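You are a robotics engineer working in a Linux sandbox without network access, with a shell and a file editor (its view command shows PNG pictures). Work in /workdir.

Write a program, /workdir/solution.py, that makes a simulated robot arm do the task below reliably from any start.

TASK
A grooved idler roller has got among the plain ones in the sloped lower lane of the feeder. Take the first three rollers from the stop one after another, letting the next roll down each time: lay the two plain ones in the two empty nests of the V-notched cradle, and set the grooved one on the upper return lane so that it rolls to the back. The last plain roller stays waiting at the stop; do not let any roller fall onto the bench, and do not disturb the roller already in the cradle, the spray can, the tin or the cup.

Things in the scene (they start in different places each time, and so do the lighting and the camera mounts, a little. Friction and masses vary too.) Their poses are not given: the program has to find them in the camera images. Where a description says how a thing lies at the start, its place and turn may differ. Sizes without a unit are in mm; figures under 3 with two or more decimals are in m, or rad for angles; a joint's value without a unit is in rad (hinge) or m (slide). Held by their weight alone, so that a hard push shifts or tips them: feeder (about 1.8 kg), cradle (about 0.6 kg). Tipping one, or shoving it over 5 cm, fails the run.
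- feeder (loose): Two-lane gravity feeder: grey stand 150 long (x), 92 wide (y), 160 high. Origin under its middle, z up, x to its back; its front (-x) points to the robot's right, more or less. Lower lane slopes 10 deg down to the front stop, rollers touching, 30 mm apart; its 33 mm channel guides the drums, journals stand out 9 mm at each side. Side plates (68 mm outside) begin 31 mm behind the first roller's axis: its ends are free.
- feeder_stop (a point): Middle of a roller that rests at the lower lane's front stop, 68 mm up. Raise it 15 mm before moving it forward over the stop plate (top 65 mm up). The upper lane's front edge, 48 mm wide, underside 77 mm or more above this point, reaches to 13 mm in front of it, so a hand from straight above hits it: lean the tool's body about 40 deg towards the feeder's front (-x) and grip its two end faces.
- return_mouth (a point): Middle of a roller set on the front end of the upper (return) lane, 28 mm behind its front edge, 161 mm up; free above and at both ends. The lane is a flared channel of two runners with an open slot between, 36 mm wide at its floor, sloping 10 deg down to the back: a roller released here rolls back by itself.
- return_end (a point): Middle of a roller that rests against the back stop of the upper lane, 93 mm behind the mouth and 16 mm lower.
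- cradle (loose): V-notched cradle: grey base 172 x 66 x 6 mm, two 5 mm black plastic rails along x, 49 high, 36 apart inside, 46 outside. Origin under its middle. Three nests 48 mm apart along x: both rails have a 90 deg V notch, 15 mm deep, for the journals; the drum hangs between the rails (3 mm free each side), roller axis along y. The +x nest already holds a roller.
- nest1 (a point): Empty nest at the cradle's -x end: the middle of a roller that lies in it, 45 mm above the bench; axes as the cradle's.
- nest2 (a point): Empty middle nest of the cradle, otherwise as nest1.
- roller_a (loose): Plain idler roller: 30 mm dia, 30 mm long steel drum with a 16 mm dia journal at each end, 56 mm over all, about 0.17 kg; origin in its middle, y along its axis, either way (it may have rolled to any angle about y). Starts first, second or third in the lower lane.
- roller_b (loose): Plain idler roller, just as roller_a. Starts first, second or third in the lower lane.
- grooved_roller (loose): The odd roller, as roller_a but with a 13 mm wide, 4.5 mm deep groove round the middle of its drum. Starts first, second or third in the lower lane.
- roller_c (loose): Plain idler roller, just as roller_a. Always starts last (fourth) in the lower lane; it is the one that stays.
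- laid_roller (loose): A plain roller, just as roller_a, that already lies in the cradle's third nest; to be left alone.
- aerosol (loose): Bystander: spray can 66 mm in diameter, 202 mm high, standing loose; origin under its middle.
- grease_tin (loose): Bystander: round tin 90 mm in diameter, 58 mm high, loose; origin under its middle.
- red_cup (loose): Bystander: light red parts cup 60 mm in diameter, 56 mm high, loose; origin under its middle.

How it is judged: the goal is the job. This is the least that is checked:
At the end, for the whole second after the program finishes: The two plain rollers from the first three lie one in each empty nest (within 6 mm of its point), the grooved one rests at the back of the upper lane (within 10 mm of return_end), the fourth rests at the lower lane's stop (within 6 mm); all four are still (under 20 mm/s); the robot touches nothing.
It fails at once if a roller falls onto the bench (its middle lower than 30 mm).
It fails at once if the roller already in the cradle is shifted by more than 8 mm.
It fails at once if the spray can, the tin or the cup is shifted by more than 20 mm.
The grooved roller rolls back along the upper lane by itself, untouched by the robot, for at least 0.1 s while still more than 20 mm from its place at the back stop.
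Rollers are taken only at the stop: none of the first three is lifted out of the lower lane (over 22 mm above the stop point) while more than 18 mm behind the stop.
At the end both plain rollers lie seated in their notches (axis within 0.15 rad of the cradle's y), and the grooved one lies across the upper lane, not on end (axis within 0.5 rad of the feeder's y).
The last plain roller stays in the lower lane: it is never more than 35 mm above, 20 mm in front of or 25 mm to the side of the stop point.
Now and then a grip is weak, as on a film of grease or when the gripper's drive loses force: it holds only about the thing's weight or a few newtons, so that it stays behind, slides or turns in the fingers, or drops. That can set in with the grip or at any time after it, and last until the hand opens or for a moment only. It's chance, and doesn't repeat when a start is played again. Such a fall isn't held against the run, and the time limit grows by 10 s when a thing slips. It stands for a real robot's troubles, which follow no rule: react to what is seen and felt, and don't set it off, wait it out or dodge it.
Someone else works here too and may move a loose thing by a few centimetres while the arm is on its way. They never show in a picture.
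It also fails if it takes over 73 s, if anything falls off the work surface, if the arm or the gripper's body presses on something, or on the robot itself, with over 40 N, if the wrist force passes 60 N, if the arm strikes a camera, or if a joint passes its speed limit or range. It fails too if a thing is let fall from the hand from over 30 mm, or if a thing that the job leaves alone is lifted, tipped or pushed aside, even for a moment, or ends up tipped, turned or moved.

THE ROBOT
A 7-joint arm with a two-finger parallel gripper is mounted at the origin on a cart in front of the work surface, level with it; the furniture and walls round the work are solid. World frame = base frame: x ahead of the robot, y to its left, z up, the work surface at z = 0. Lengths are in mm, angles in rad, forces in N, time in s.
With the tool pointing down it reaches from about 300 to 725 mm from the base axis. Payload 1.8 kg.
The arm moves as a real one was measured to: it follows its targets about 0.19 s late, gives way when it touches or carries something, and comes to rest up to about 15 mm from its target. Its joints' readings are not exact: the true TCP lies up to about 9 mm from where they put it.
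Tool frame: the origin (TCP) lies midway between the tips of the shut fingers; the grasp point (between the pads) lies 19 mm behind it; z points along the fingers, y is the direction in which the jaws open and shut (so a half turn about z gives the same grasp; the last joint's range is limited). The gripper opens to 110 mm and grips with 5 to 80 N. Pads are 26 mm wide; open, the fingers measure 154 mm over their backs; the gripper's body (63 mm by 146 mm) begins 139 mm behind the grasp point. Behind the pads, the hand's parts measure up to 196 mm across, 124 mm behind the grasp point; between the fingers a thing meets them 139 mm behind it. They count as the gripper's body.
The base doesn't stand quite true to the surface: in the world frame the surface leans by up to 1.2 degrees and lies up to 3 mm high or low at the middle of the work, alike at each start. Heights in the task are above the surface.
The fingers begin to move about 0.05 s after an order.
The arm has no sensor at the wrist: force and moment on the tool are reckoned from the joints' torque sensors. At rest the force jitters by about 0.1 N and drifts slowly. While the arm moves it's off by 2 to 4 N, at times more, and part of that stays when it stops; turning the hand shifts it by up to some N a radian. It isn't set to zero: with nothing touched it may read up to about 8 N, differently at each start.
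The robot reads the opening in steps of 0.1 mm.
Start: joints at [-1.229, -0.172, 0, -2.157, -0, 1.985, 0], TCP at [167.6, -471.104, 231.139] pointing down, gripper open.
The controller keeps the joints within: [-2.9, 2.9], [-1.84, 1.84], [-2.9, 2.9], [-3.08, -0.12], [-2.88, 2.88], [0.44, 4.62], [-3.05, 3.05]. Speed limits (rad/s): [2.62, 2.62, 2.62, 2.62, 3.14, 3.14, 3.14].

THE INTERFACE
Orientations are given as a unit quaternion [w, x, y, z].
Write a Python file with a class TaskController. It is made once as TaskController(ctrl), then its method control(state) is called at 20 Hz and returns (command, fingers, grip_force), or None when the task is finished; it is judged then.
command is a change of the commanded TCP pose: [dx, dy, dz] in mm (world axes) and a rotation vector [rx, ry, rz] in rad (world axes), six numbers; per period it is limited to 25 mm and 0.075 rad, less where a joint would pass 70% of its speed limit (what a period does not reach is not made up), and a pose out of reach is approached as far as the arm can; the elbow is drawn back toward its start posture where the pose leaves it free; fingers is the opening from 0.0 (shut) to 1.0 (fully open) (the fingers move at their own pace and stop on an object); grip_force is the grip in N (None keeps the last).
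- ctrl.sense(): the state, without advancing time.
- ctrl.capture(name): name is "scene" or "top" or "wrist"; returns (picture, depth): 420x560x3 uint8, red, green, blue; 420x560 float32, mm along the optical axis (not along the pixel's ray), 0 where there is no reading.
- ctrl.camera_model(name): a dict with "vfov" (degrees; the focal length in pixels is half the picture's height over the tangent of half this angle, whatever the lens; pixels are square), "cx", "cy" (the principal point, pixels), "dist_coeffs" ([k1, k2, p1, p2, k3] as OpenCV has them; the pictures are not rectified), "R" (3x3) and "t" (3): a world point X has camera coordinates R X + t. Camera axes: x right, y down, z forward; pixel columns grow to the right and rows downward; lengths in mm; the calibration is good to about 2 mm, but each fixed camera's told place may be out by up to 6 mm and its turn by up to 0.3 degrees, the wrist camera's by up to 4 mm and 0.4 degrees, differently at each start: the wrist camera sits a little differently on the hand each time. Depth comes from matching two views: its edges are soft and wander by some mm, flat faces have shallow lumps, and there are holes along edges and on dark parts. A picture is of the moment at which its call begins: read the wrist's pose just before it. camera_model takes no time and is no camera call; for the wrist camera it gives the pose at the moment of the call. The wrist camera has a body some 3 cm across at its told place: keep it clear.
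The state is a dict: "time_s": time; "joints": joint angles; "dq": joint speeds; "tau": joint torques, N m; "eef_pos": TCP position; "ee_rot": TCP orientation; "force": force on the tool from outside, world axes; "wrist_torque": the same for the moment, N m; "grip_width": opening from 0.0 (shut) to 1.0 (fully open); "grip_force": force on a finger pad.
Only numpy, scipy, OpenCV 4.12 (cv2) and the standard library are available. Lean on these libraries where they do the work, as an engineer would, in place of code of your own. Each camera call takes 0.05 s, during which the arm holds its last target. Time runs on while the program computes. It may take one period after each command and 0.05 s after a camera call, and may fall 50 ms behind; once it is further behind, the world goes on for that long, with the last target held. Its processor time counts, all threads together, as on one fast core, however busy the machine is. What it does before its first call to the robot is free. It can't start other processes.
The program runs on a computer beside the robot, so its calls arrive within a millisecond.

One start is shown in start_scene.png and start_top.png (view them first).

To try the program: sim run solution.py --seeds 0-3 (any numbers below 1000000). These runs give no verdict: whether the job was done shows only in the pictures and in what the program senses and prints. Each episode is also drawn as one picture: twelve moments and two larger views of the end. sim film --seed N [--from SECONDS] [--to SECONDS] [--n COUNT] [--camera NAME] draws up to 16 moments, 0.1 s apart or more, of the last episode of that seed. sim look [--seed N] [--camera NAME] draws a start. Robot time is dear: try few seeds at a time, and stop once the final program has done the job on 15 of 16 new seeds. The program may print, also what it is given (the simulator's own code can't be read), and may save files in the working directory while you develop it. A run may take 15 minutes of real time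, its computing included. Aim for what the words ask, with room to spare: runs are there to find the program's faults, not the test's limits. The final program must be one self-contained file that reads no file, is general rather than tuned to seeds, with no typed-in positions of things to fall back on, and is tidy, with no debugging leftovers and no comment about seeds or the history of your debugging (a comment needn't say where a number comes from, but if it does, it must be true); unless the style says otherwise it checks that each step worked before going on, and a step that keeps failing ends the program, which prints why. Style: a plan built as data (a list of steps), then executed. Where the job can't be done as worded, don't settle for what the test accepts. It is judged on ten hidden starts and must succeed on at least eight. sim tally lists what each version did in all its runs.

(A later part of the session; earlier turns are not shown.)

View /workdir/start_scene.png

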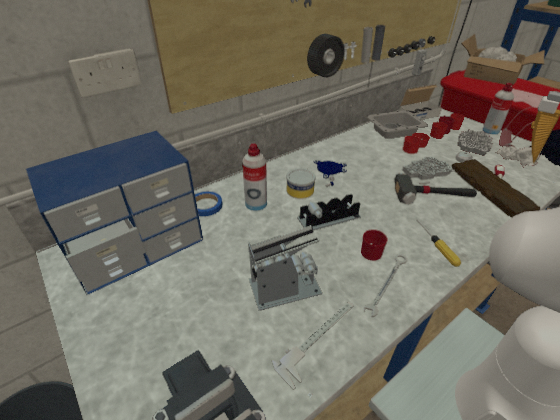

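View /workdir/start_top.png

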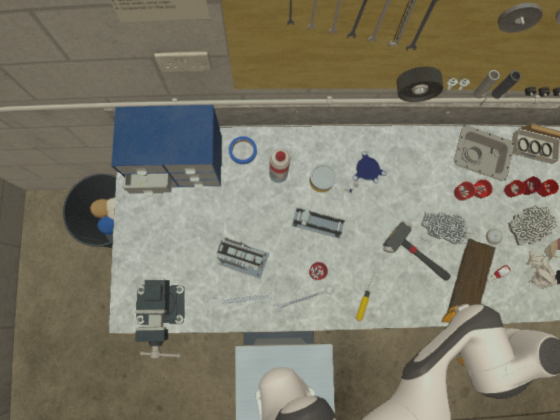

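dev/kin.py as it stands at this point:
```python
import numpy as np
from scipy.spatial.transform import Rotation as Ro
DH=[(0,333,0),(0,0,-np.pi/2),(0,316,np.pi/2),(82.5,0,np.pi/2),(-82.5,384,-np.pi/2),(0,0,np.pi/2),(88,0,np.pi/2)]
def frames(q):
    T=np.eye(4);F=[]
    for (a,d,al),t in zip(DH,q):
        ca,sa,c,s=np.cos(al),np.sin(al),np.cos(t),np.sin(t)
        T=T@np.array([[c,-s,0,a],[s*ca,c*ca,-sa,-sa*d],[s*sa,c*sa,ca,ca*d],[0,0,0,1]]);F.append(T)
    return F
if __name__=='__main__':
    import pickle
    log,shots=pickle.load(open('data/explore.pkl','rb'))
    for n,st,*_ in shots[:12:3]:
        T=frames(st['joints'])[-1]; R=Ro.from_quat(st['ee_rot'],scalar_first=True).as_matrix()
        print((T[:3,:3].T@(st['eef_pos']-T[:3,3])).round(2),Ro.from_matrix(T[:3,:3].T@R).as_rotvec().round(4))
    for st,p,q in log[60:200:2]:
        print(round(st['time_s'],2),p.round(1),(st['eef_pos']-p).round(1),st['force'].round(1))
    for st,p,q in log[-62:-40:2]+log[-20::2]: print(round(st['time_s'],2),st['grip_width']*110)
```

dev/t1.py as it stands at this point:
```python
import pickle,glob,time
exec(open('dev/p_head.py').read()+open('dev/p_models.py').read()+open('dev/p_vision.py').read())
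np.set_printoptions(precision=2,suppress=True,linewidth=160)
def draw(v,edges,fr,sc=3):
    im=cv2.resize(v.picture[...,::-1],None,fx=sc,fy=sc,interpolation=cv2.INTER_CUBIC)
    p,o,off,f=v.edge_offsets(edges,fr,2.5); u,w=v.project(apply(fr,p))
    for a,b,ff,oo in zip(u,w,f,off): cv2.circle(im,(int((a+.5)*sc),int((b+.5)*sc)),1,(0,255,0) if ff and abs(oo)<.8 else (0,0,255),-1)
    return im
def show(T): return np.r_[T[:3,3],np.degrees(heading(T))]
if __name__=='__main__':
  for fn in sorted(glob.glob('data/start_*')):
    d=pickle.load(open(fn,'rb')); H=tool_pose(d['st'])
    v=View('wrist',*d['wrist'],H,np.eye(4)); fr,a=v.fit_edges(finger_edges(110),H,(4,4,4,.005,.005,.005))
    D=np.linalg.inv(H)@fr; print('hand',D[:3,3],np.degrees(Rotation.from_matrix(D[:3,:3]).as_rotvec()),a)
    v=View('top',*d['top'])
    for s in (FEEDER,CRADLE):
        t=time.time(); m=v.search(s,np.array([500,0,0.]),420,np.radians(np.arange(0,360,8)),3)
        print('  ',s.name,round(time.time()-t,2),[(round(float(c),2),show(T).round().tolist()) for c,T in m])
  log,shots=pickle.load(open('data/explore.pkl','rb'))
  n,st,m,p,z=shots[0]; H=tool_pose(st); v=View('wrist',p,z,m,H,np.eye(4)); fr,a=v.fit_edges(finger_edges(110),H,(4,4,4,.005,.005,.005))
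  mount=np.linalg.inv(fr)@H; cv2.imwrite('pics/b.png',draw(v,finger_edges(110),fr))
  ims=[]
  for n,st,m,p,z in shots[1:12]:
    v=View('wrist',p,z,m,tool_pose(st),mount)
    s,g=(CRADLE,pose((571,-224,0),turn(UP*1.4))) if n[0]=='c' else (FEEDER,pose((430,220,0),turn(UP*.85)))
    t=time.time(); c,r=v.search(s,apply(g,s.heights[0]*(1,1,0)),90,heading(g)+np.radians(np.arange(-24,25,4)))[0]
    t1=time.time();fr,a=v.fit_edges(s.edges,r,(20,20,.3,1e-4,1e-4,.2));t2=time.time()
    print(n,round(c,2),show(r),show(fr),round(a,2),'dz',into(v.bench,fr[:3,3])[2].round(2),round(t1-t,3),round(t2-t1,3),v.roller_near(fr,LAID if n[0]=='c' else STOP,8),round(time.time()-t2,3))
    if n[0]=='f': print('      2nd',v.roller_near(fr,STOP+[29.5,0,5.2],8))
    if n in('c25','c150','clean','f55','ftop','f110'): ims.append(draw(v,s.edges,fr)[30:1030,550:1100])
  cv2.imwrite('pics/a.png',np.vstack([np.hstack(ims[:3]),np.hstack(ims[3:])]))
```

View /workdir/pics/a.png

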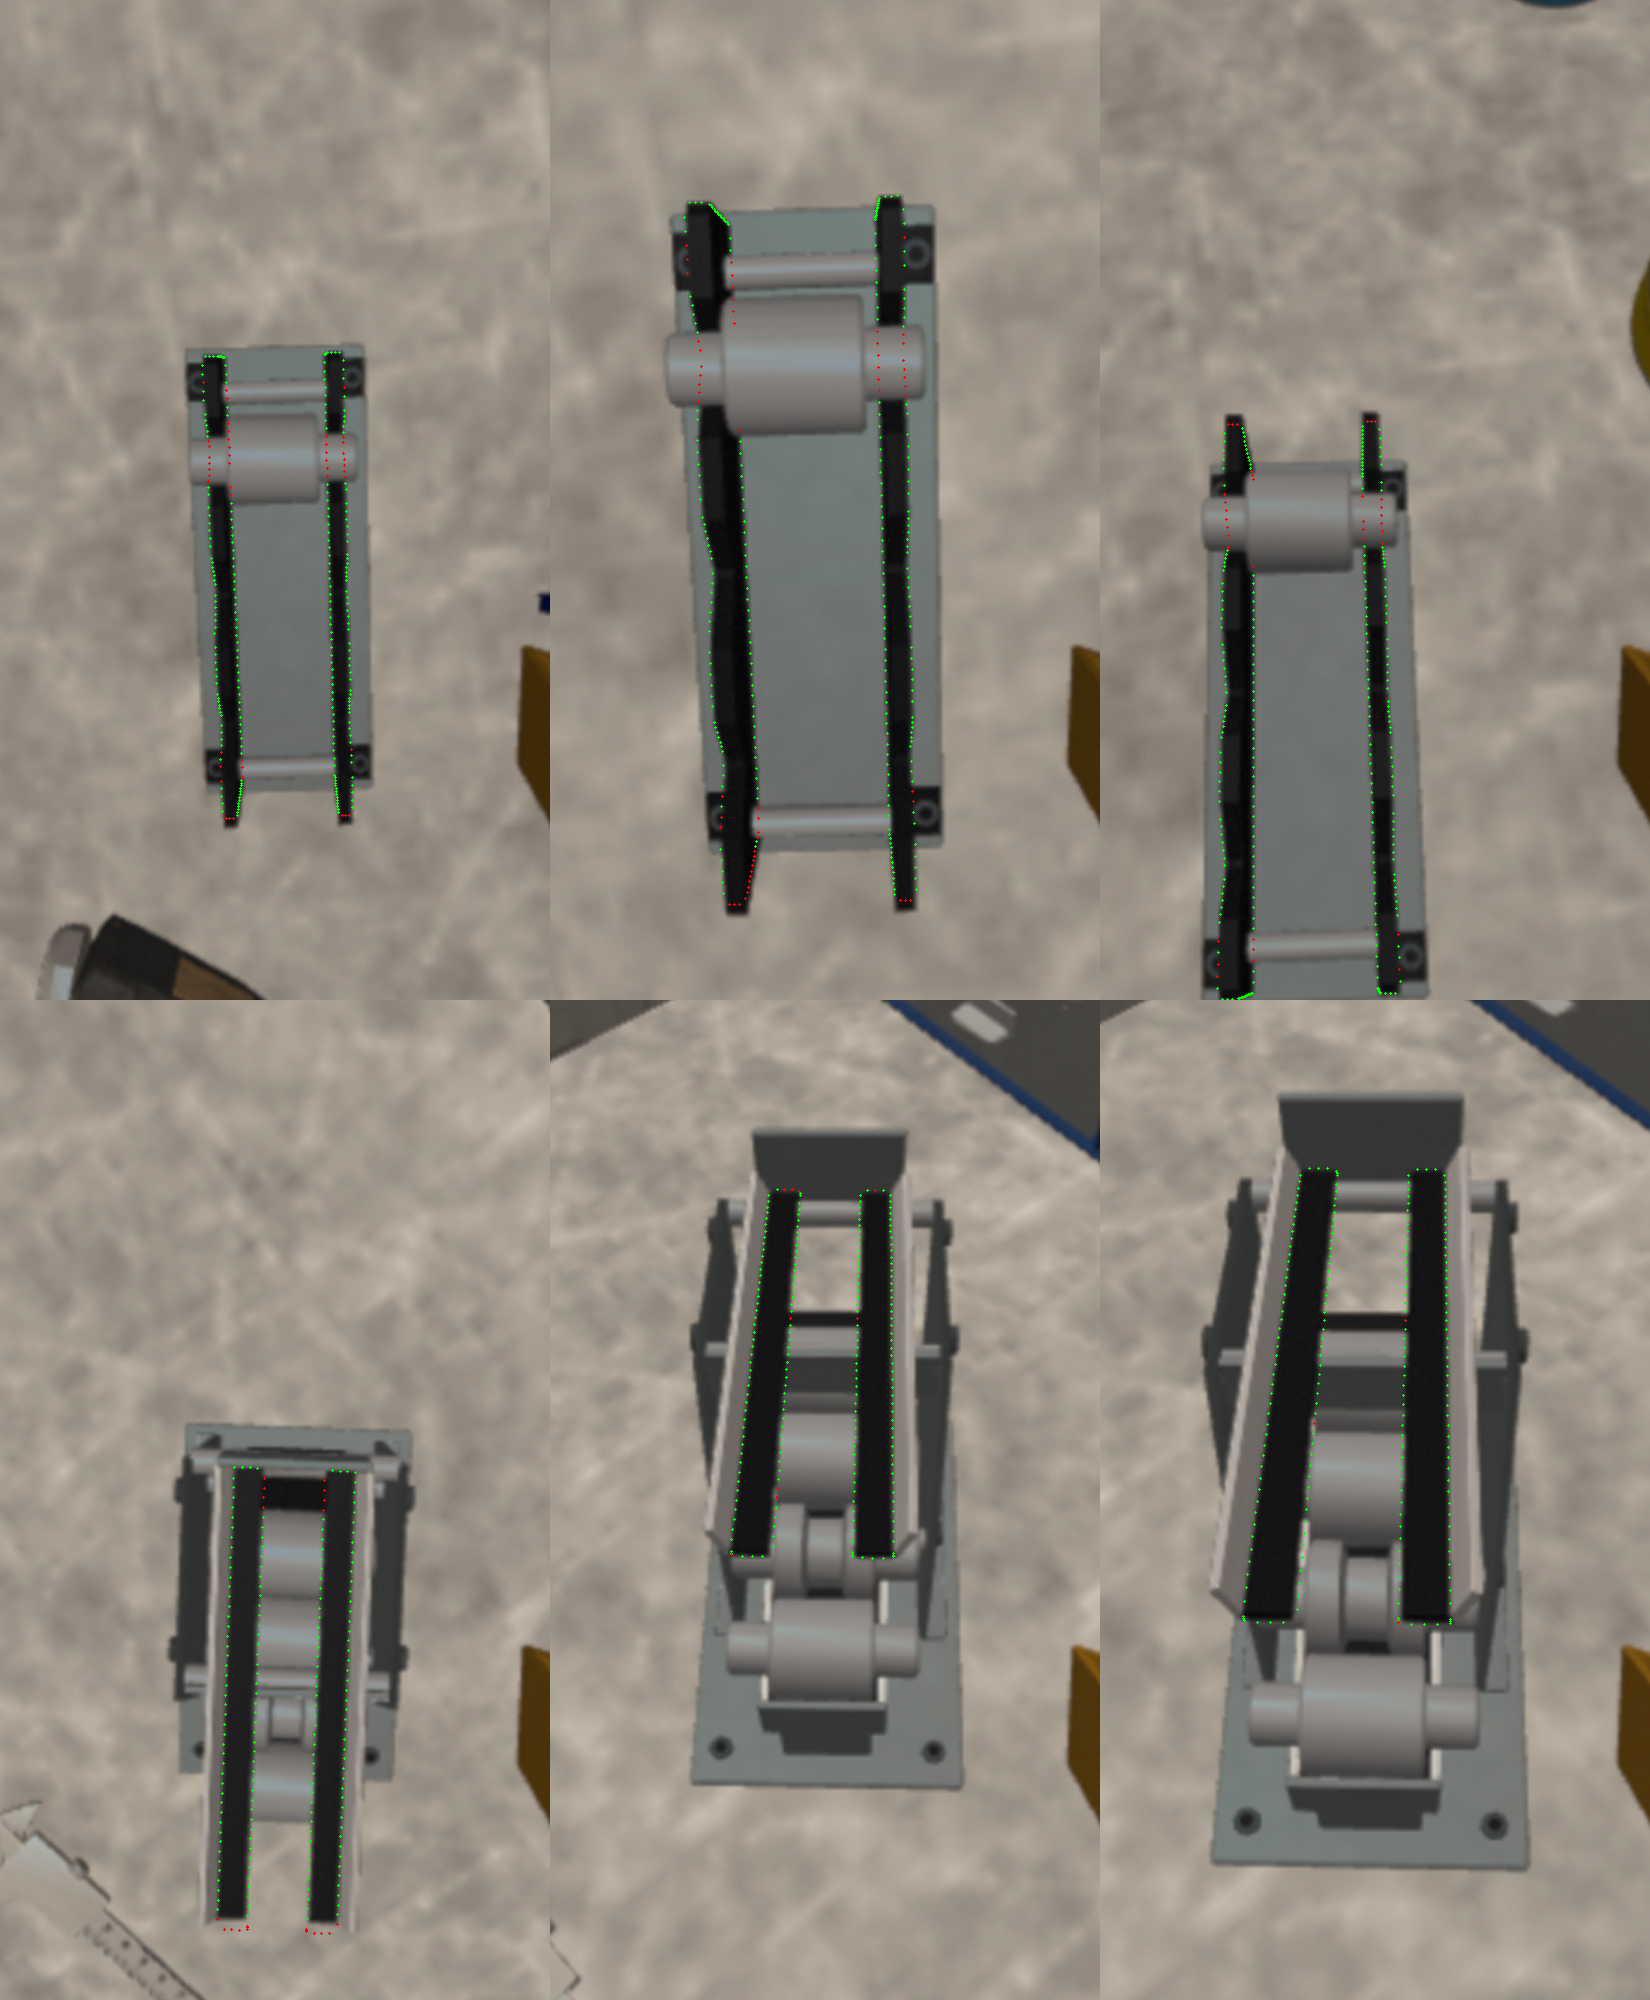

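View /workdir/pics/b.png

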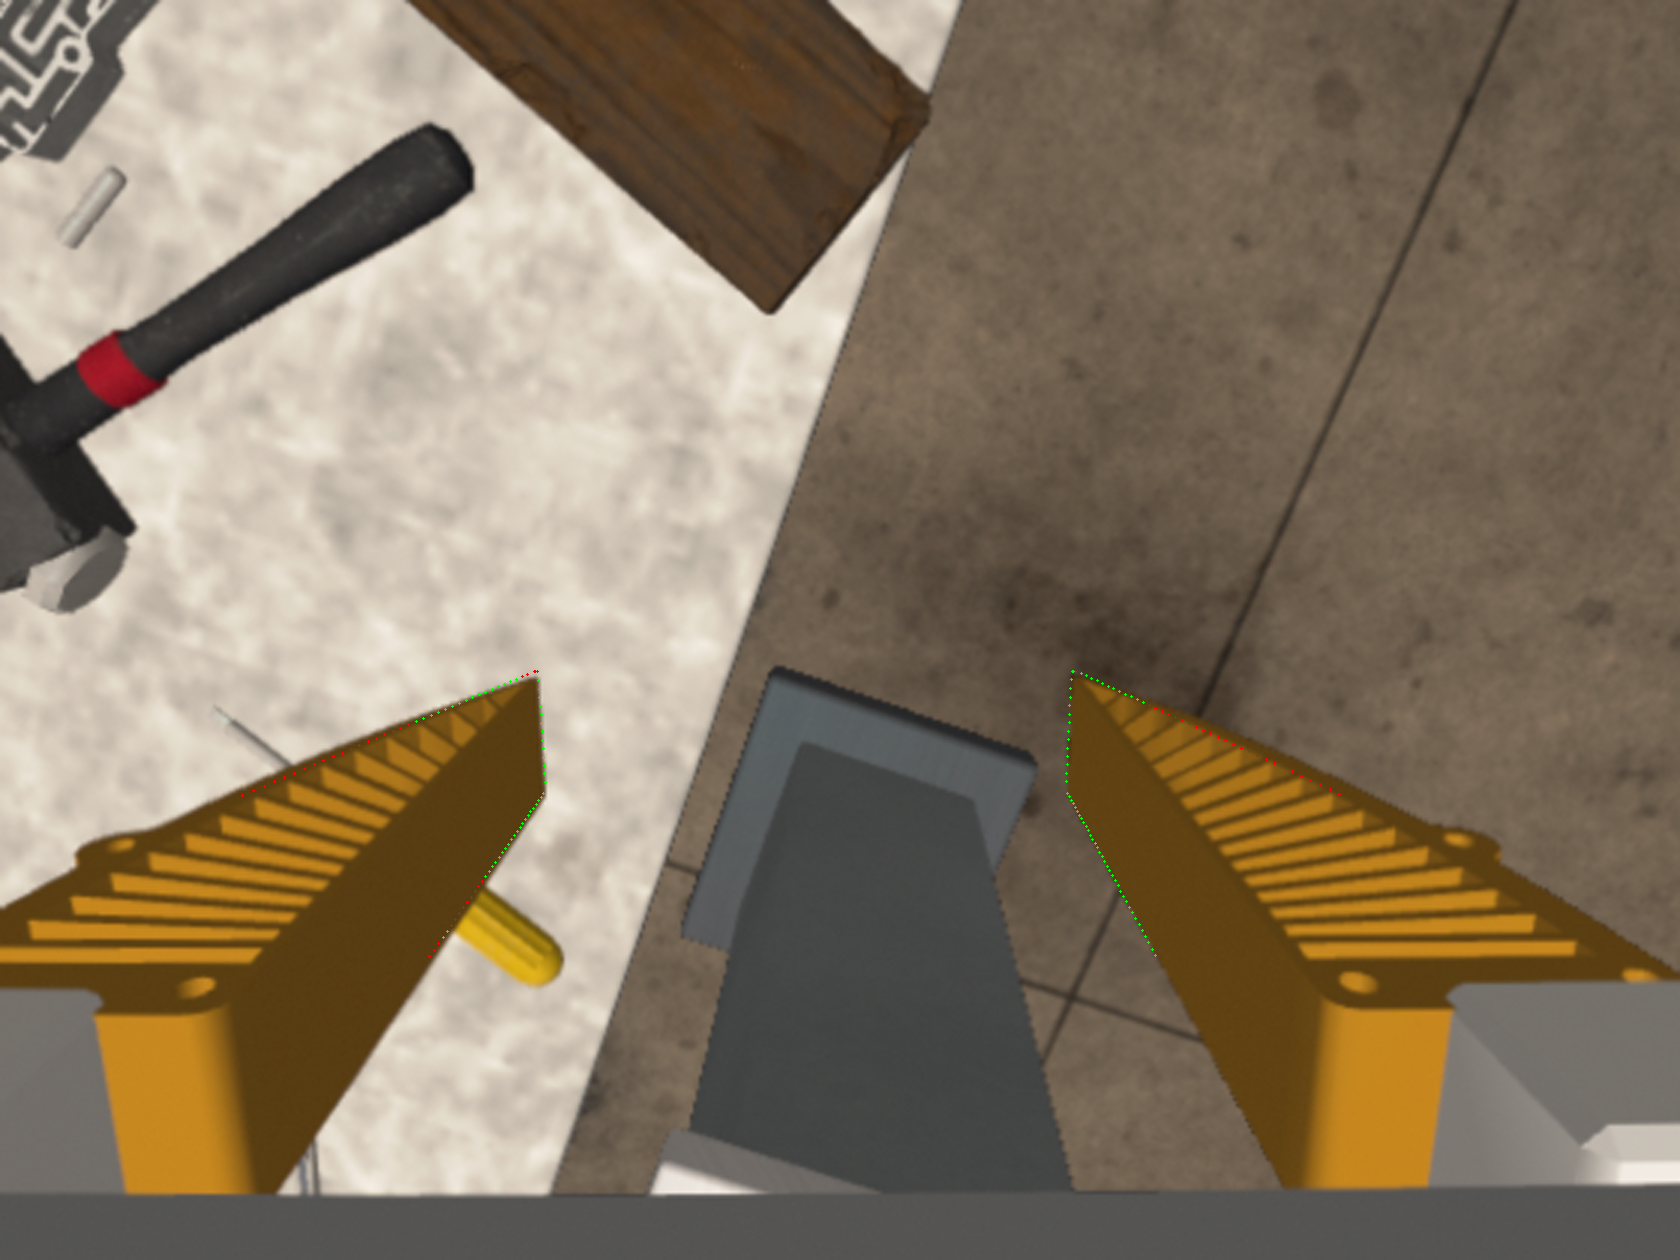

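```bash
cd /workdir; cat > dev/t2.py <<'E'
exec(open('dev/t1.py').read().split("if __name__")[0])
S=[pickle.load(open(fn,'rb')) for fn in sorted(glob.glob('data/start_*'))]
def fe(op,tip,k):
    half=op/2
    e=prism_edges([(half,0),(half,-70),(half+k,-70),(half+tip,0)],-13,13,axes=(1,2,0),spacing=2.0); e=e[e[:,0,2]>-69]
    return np.concatenate([e,e*(1,-1,1)])
for tip,k in((1,29),(.3,30),(0.3,29)):
  print(tip,k)
  for d in S:
    H=tool_pose(d['st']); v=View('wrist',*d['wrist'],H,np.eye(4)); E=fe(110,tip,k); fr,a=v.fit_edges(E,H,(4,4,4,.005,.005,.005))
    P=into(fr,v.cloud()); P=P[P[:,2]<0]
    top=P[(abs(abs(P[:,1])-58)<1.5)&(P[:,2]<-100)&(P[:,2]>-120)&(P[:,0]>5)]
    inn=P[(abs(abs(P[:,1])-55)<3)&(P[:,2]<-50)&(P[:,2]>-110)&(abs(P[:,0]-2)<4)]
    base=P[(abs(abs(P[:,1])-62)<2)&(P[:,2]<-115)&(abs(P[:,0]-4)<3)]
    print(into(H,fr[:3,3]),round(a,2),'top',np.median(top[:,0]).round(2),'inner',np.median(inn[inn[:,1]>0,1]).round(2),np.median(inn[inn[:,1]<0,1]).round(2),'base',np.median(base[:,2]).round(2))
  p,o,off,f=v.edge_offsets(E,fr,3)
  for sel in (p[:,0]>12.9,p[:,0]<-12.9,abs(p[:,0])<12.9):
    for sg in (1,-1): print('    ',off[sel&(p[:,1]*sg>0)][::3])
E
python3 dev/t2.py
cat > dev/ik.py <<'E'
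import sys; sys.path.insert(0,'dev')
from kin import *
LO=np.array([-2.9,-1.84,-2.9,-3.08,-2.88,.44,-3.05]);HI=np.array([2.9,1.84,2.9,-.12,2.88,4.62,3.05])
def fk(q):
    F=frames(q);T=F[-1].copy();T[:3,3]+=T[:3,2]*348.3
    J=np.array([np.r_[np.cross(f[:3,2],T[:3,3]-f[:3,3])/1000,f[:3,2]] for f in F]).T
    return T,J,F
def ik(p,R,q):
    q=q.copy()
    for i in range(100):
        T,J,F=fk(q); e=np.r_[(p-T[:3,3])/1000,Ro.from_matrix(R@T[:3,:3].T).as_rotvec()]
        if np.linalg.norm(e)<1e-4:break
        J[:,2]=0; d=J.T@np.linalg.solve(J@J.T+1e-5*np.eye(6),e); q+=d*min(1,.2/abs(d).max())
    return q,np.linalg.norm(e),np.linalg.svd(fk(q)[1])[1][-1],F
def tool(yaw,lean):
    c,s=np.cos(lean),np.sin(lean)
    return Ro.from_euler('z',yaw).as_matrix()@np.array([[c,0,s],[0,-1,0],[s,0,-c]]).T@np.diag([1,1,1])
if __name__=='__main__':
  np.set_printoptions(precision=2,suppress=True,linewidth=160)
  for x,y,yaw in [(430,150,50),(455,165,64),(430,150,90),(430,150,130),(430,370,50),(430,370,130),(600,370,130),(600,370,90),(600,150,130),(600,150,50)]:
    a=np.radians(yaw);Rf=Ro.from_euler('z',a).as_matrix();S=np.array([x,y,68])+Rf@[-55,0,0]
    print(x,y,yaw)
    for lean in (40,32):
      R=tool(a,np.radians(lean));q=np.array([.2,0,0,-2.3,.5,2.3,-1.])
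      for n,p in (('grasp',S+R[:,2]*15),('stand',S-R[:,2]*45),('high',S+Rf@[-50,0,125])):
        q,e,s,F=ik(p,R,q);print('   ',lean,n,q,round(e,3),round(s,3),'r7',np.hypot(*F[6][:2,3]).round(),'!!' if ((q<LO+.05)|(q>HI-.05)).any() else '')
E
python3 dev/ik.py
```

```text
1 29
[-1.4  -0.75 -1.73] 0.82 top 11.94 inner 55.26 -54.25 base -123.37
[-2.09 -0.91  0.39] 0.89 top 11.51 inner 55.06 -54.87 base -123.25
[ 0.87 -1.68 -2.23] 0.91 top 11.78 inner 55.29 -54.76 base -123.08
[-0.93 -4.39 -1.26] 0.81 top 12.02 inner 55.15 -54.41 base -123.36
[ 3.61 -0.66  0.7 ] 0.94 top 11.45 inner 55.45 -54.96 base -122.45
[ 1.63 -1.57  2.05] 0.85 top 11.91 inner 54.93 -54.68 base -122.88
     [ 0.45  0.69  0.96  0.86  0.88  0.97  0.79  0.63  0.45  0.48  0.17 -0.17 -0.8  -1.17]
     [-0.03  0.19  0.35  0.43  0.48  0.42  0.4   0.3   0.12 -0.09 -0.27 -0.62 -0.88 -1.2 ]
     [0.19 0.22 0.32 0.2  0.29 0.14 0.21 0.12 0.25 0.31 0.17 0.2 ]
     [0.38 0.53 0.47 0.54 0.53 0.56 0.52 0.53 2.55 0.85 0.74 0.48]
     [-0.28 -0.28  0.08 -0.31 -0.24]
     [-0.14 -0.09 -0.13 -0.1  -0.1 ]
0.3 30
[-1.45 -0.73 -1.52] 0.85 top 12.06 inner 55.21 -54.3 base -123.58
[-2.1  -0.93  0.53] 0.95 top 11.6 inner 55.09 -54.84 base -123.39
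[ 0.84 -1.67 -2.13] 0.93 top 11.88 inner 55.26 -54.79 base -123.19
[-0.94 -4.4  -1.12] 0.85 top 12.06 inner 55.12 -54.45 base -123.51
[ 3.61 -0.66  0.74] 0.96 top 11.54 inner 55.46 -54.94 base -122.49
[ 1.58 -1.57  2.17] 0.9 top 12.02 inner 54.89 -54.71 base -123.0
     [ 0.06  0.3   0.54  0.73  0.8   0.84  0.77  0.51  0.53  0.55  0.45  0.18 -0.34 -1.21]
     [-0.25 -0.04  0.18  0.33  0.39  0.39  0.5   0.37  0.27  0.15 -0.12 -0.39 -0.54 -1.18]
     [0.19 0.22 0.31 0.19 0.3  0.15 0.2  0.13 0.25 0.31 0.17 0.2 ]
     [0.34 0.46 0.42 0.47 0.46 0.48 0.44 0.45 2.43 0.7  0.66 0.38]
     [-0.31 -0.3   0.06 -0.34 -0.27]
     [-0.17 -0.13 -0.16 -0.12 -0.13]
0.3 29
[-1.25 -0.79 -1.71] 0.79 top 11.81 inner 55.33 -54.19 base -123.42
[-1.96 -0.96  0.66] 0.91 top 11.38 inner 55.12 -54.83 base -123.52
[ 1.02 -1.71 -2.18] 0.91 top 11.65 inner 55.34 -54.72 base -123.14
[-0.78 -4.43 -1.22] 0.81 top 11.9 inner 55.19 -54.37 base -123.4
[ 3.71 -0.68  0.83] 0.94 top 11.35 inner 55.48 -54.94 base -122.58
[ 1.75 -1.61  2.16] 0.86 top 11.8 inner 54.97 -54.65 base -122.98
     [ 0.36  0.54  0.93  0.84  0.81  1.04  0.82  0.63  0.43  0.55  0.31 -0.   -0.86 -1.35]
     [-0.13  0.12  0.28  0.4   0.46  0.35  0.38  0.29  0.21 -0.04 -0.28 -0.61 -0.79 -1.41]
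     [0.22 0.22 0.34 0.19 0.31 0.21 0.25 0.2  0.25 0.28 0.2  0.22]
     [0.42 0.61 0.57 0.64 0.62 0.66 0.6  0.6  2.39 0.9  0.84 0.58]
     [-0.48 -0.32  0.05 -0.38 -0.3 ]
     [-0.13 -0.08 -0.12 -0.11 -0.1 ]
430 150 50
    40 grasp [ 0.09 -0.31  0.   -2.96  1.64  2.67 -2.31] 0.0 0.089 r7 263.0 
    40 stand [-0.07 -0.63  0.   -3.09  1.22  2.55 -1.97] 0.0 0.084 r7 247.0 !!
    40 high [-0.27 -0.98  0.   -3.06  0.83  2.22 -1.62] 0.0 0.118 r7 241.0 !!
    32 grasp [ 0.19 -0.33  0.   -2.94  1.37  2.79 -1.95] 0.0 0.075 r7 282.0 
    32 stand [ 0.04 -0.63  0.   -3.05  0.93  2.63 -1.61] 0.0 0.095 r7 266.0 !!
    32 high [-0.16 -0.94  0.   -3.    0.63  2.26 -1.39] 0.0 0.137 r7 254.0 
455 165 64
    40 grasp [-0.03 -0.13  0.   -2.77  1.34  2.5  -2.31] 0.0 0.137 r7 346.0 
    40 stand [-0.17 -0.32  0.   -2.82  1.1   2.38 -2.16] 0.0 0.148 r7 339.0 
    40 high [-0.29 -0.56  0.   -2.78  0.86  2.15 -1.92] 0.0 0.178 r7 337.0 
    32 grasp [ 0.07 -0.16  0.   -2.76  1.14  2.61 -2.05] 0.0 0.126 r7 356.0 
    32 stand [-0.05 -0.36  0.   -2.81  0.9   2.47 -1.89] 0.0 0.149 r7 347.0 
    32 high [-0.19 -0.58  0.   -2.75  0.69  2.2  -1.71] 0.0 0.187 r7 342.0 
430 150 90
    40 grasp [-0.18  0.06  0.   -2.51  0.89  2.19 -2.43] 0.0 0.217 r7 446.0 
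    40 stand [-0.29 -0.03  0.   -2.47  0.77  2.06 -2.37] 0.0 0.217 r7 458.0 
    40 high [-0.36 -0.17  0.   -2.38  0.68  1.85 -2.25] 0.0 0.215 r7 466.0 
    32 grasp [-0.09 -0.01  0.   -2.55  0.79  2.31 -2.27] 0.0 0.213 r7 438.0 
    32 stand [-0.19 -0.12  0.   -2.51  0.68  2.16 -2.21] 0.0 0.217 r7 445.0 
    32 high [-0.28 -0.24  0.   -2.41  0.58  1.93 -2.12] 0.0 0.215 r7 452.0 
430 150 130
    40 grasp [-0.08  0.42  0.   -1.94  0.49  1.8  -2.6 ] 0.0 0.183 r7 606.0 
    40 stand [-0.13  0.43  0.   -1.8   0.45  1.67 -2.57] 0.0 0.169 r7 634.0 
    40 high [-0.16  0.37  0.   -1.64  0.43  1.46 -2.51] 0.0 0.154 r7 649.0 
    32 grasp [-0.02  0.31  0.   -2.06  0.44  1.95 -2.55] 0.0 0.192 r7 580.0 
    32 stand [-0.07  0.29  0.   -1.95  0.4   1.81 -2.52] 0.0 0.182 r7 602.0 
    32 high [-0.11  0.25  0.   -1.77  0.37  1.59 -2.47] 0.0 0.166 r7 620.0 
430 370 50
    40 grasp [ 0.74 -0.02  0.   -2.59  2.51  2.99 -2.62] 0.0 0.079 r7 305.0 
    40 stand [ 0.79 -0.27  0.   -2.75  2.21  3.08 -2.27] 0.0 0.056 r7 268.0 
    40 high [ 0.72 -0.73  0.   -3.06  0.68  2.98 -0.79] 0.0 0.091 r7 248.0 !!
    32 grasp [ 0.85 -0.    0.   -2.59  1.89  3.13 -1.91] 0.0 0.042 r7 341.0 
    32 stand [ 0.83 -0.3   0.   -2.87  1.07  3.11 -1.11] 0.0 0.041 r7 310.0 
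    32 high [ 0.65 -0.69  0.   -2.95  0.35  2.79 -0.53] 0.0 0.145 r7 285.0 
430 370 130
    40 grasp [ 0.3   0.48  0.   -1.88  0.69  1.94 -2.37] 0.0 0.178 r7 625.0 
    40 stand [ 0.23  0.45  0.   -1.79  0.63  1.82 -2.33] 0.0 0.169 r7 642.0 
    40 high [ 0.19  0.37  0.   -1.67  0.6   1.64 -2.25] 0.0 0.157 r7 652.0 
    32 grasp [ 0.36  0.4   0.   -1.95  0.6   2.06 -2.28] 0.0 0.183 r7 610.0 
    32 stand [ 0.3   0.35  0.   -1.88  0.55  1.94 -2.25] 0.0 0.176 r7 622.0 
    32 high [ 0.25  0.29  0.   -1.74  0.51  1.74 -2.18] 0.0 0.163 r7 634.0 
600 370 130
    40 grasp [ 0.21  1.09  0.   -0.82  0.6   1.54 -2.16] 0.0 0.051 r7 790.0 
    40 stand [ 0.15  1.25  0.   -0.42  0.6   1.31 -2.07] 0.014 0.005 r7 797.0 
    40 high [ 0.12  1.14  0.   -0.42  0.6   1.2  -2.04] 0.044 0.005 r7 784.0 
    32 grasp [ 0.26  0.94  0.   -1.04  0.5   1.7  -2.15] 0.0 0.079 r7 773.0 
    32 stand [ 0.21  1.    0.   -0.81  0.49  1.53 -2.11] 0.0 0.049 r7 787.0 
    32 high [ 0.17  1.11  0.   -0.41  0.49  1.25 -2.01] 0.022 0.006 r7 781.0 
600 370 90
    40 grasp [ 0.25  0.47  0.   -1.92  1.    2.31 -2.06] 0.0 0.183 r7 608.0 
    40 stand [ 0.17  0.37  0.   -1.95  0.92  2.22 -2.02] 0.0 0.186 r7 603.0 
    40 high [ 0.12  0.24  0.   -1.92  0.82  2.08 -1.89] 0.0 0.183 r7 601.0 
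    32 grasp [ 0.3   0.45  0.   -1.91  0.81  2.37 -1.87] 0.0 0.179 r7 616.0 
    32 stand [ 0.24  0.35  0.   -1.93  0.74  2.28 -1.83] 0.0 0.182 r7 609.0 
    32 high [ 0.18  0.22  0.   -1.89  0.66  2.11 -1.74] 0.0 0.178 r7 605.0 
600 150 130
    40 grasp [-0.08  1.01  0.   -0.95  0.48  1.44 -2.41] 0.0 0.067 r7 775.0 
    40 stand [-0.13  1.17  0.   -0.55  0.48  1.21 -2.34] 0.012 0.013 r7 792.0 
    40 high [-0.15  1.05  0.   -0.55  0.47  1.09 -2.32] 0.05 0.013 r7 778.0 
    32 grasp [-0.03  0.83  0.   -1.21  0.41  1.64 -2.41] 0.0 0.1 r7 749.0 
    32 stand [-0.07  0.9   0.   -0.96  0.39  1.46 -2.38] 0.0 0.069 r7 771.0 
    32 high [-0.11  1.    0.   -0.56  0.4   1.18 -2.3 ] 0.016 0.015 r7 776.0 
600 150 50
    40 grasp [ 0.05  0.13  0.   -2.45  1.49  2.65 -2.17] 0.0 0.144 r7 431.0 
    40 stand [-0.03 -0.05  0.   -2.55  1.3   2.59 -2.03] 0.0 0.15 r7 411.0 
    40 high [-0.11 -0.29  0.   -2.58  1.    2.45 -1.74] 0.0 0.184 r7 402.0 
    32 grasp [ 0.11  0.12  0.   -2.44  1.18  2.73 -1.83] 0.0 0.132 r7 452.0 
    32 stand [ 0.03 -0.06  0.   -2.52  0.99  2.65 -1.69] 0.0 0.151 r7 434.0 
    32 high [-0.06 -0.28  0.   -2.53  0.74  2.46 -1.47] 0.0 0.206 r7 420.0
```

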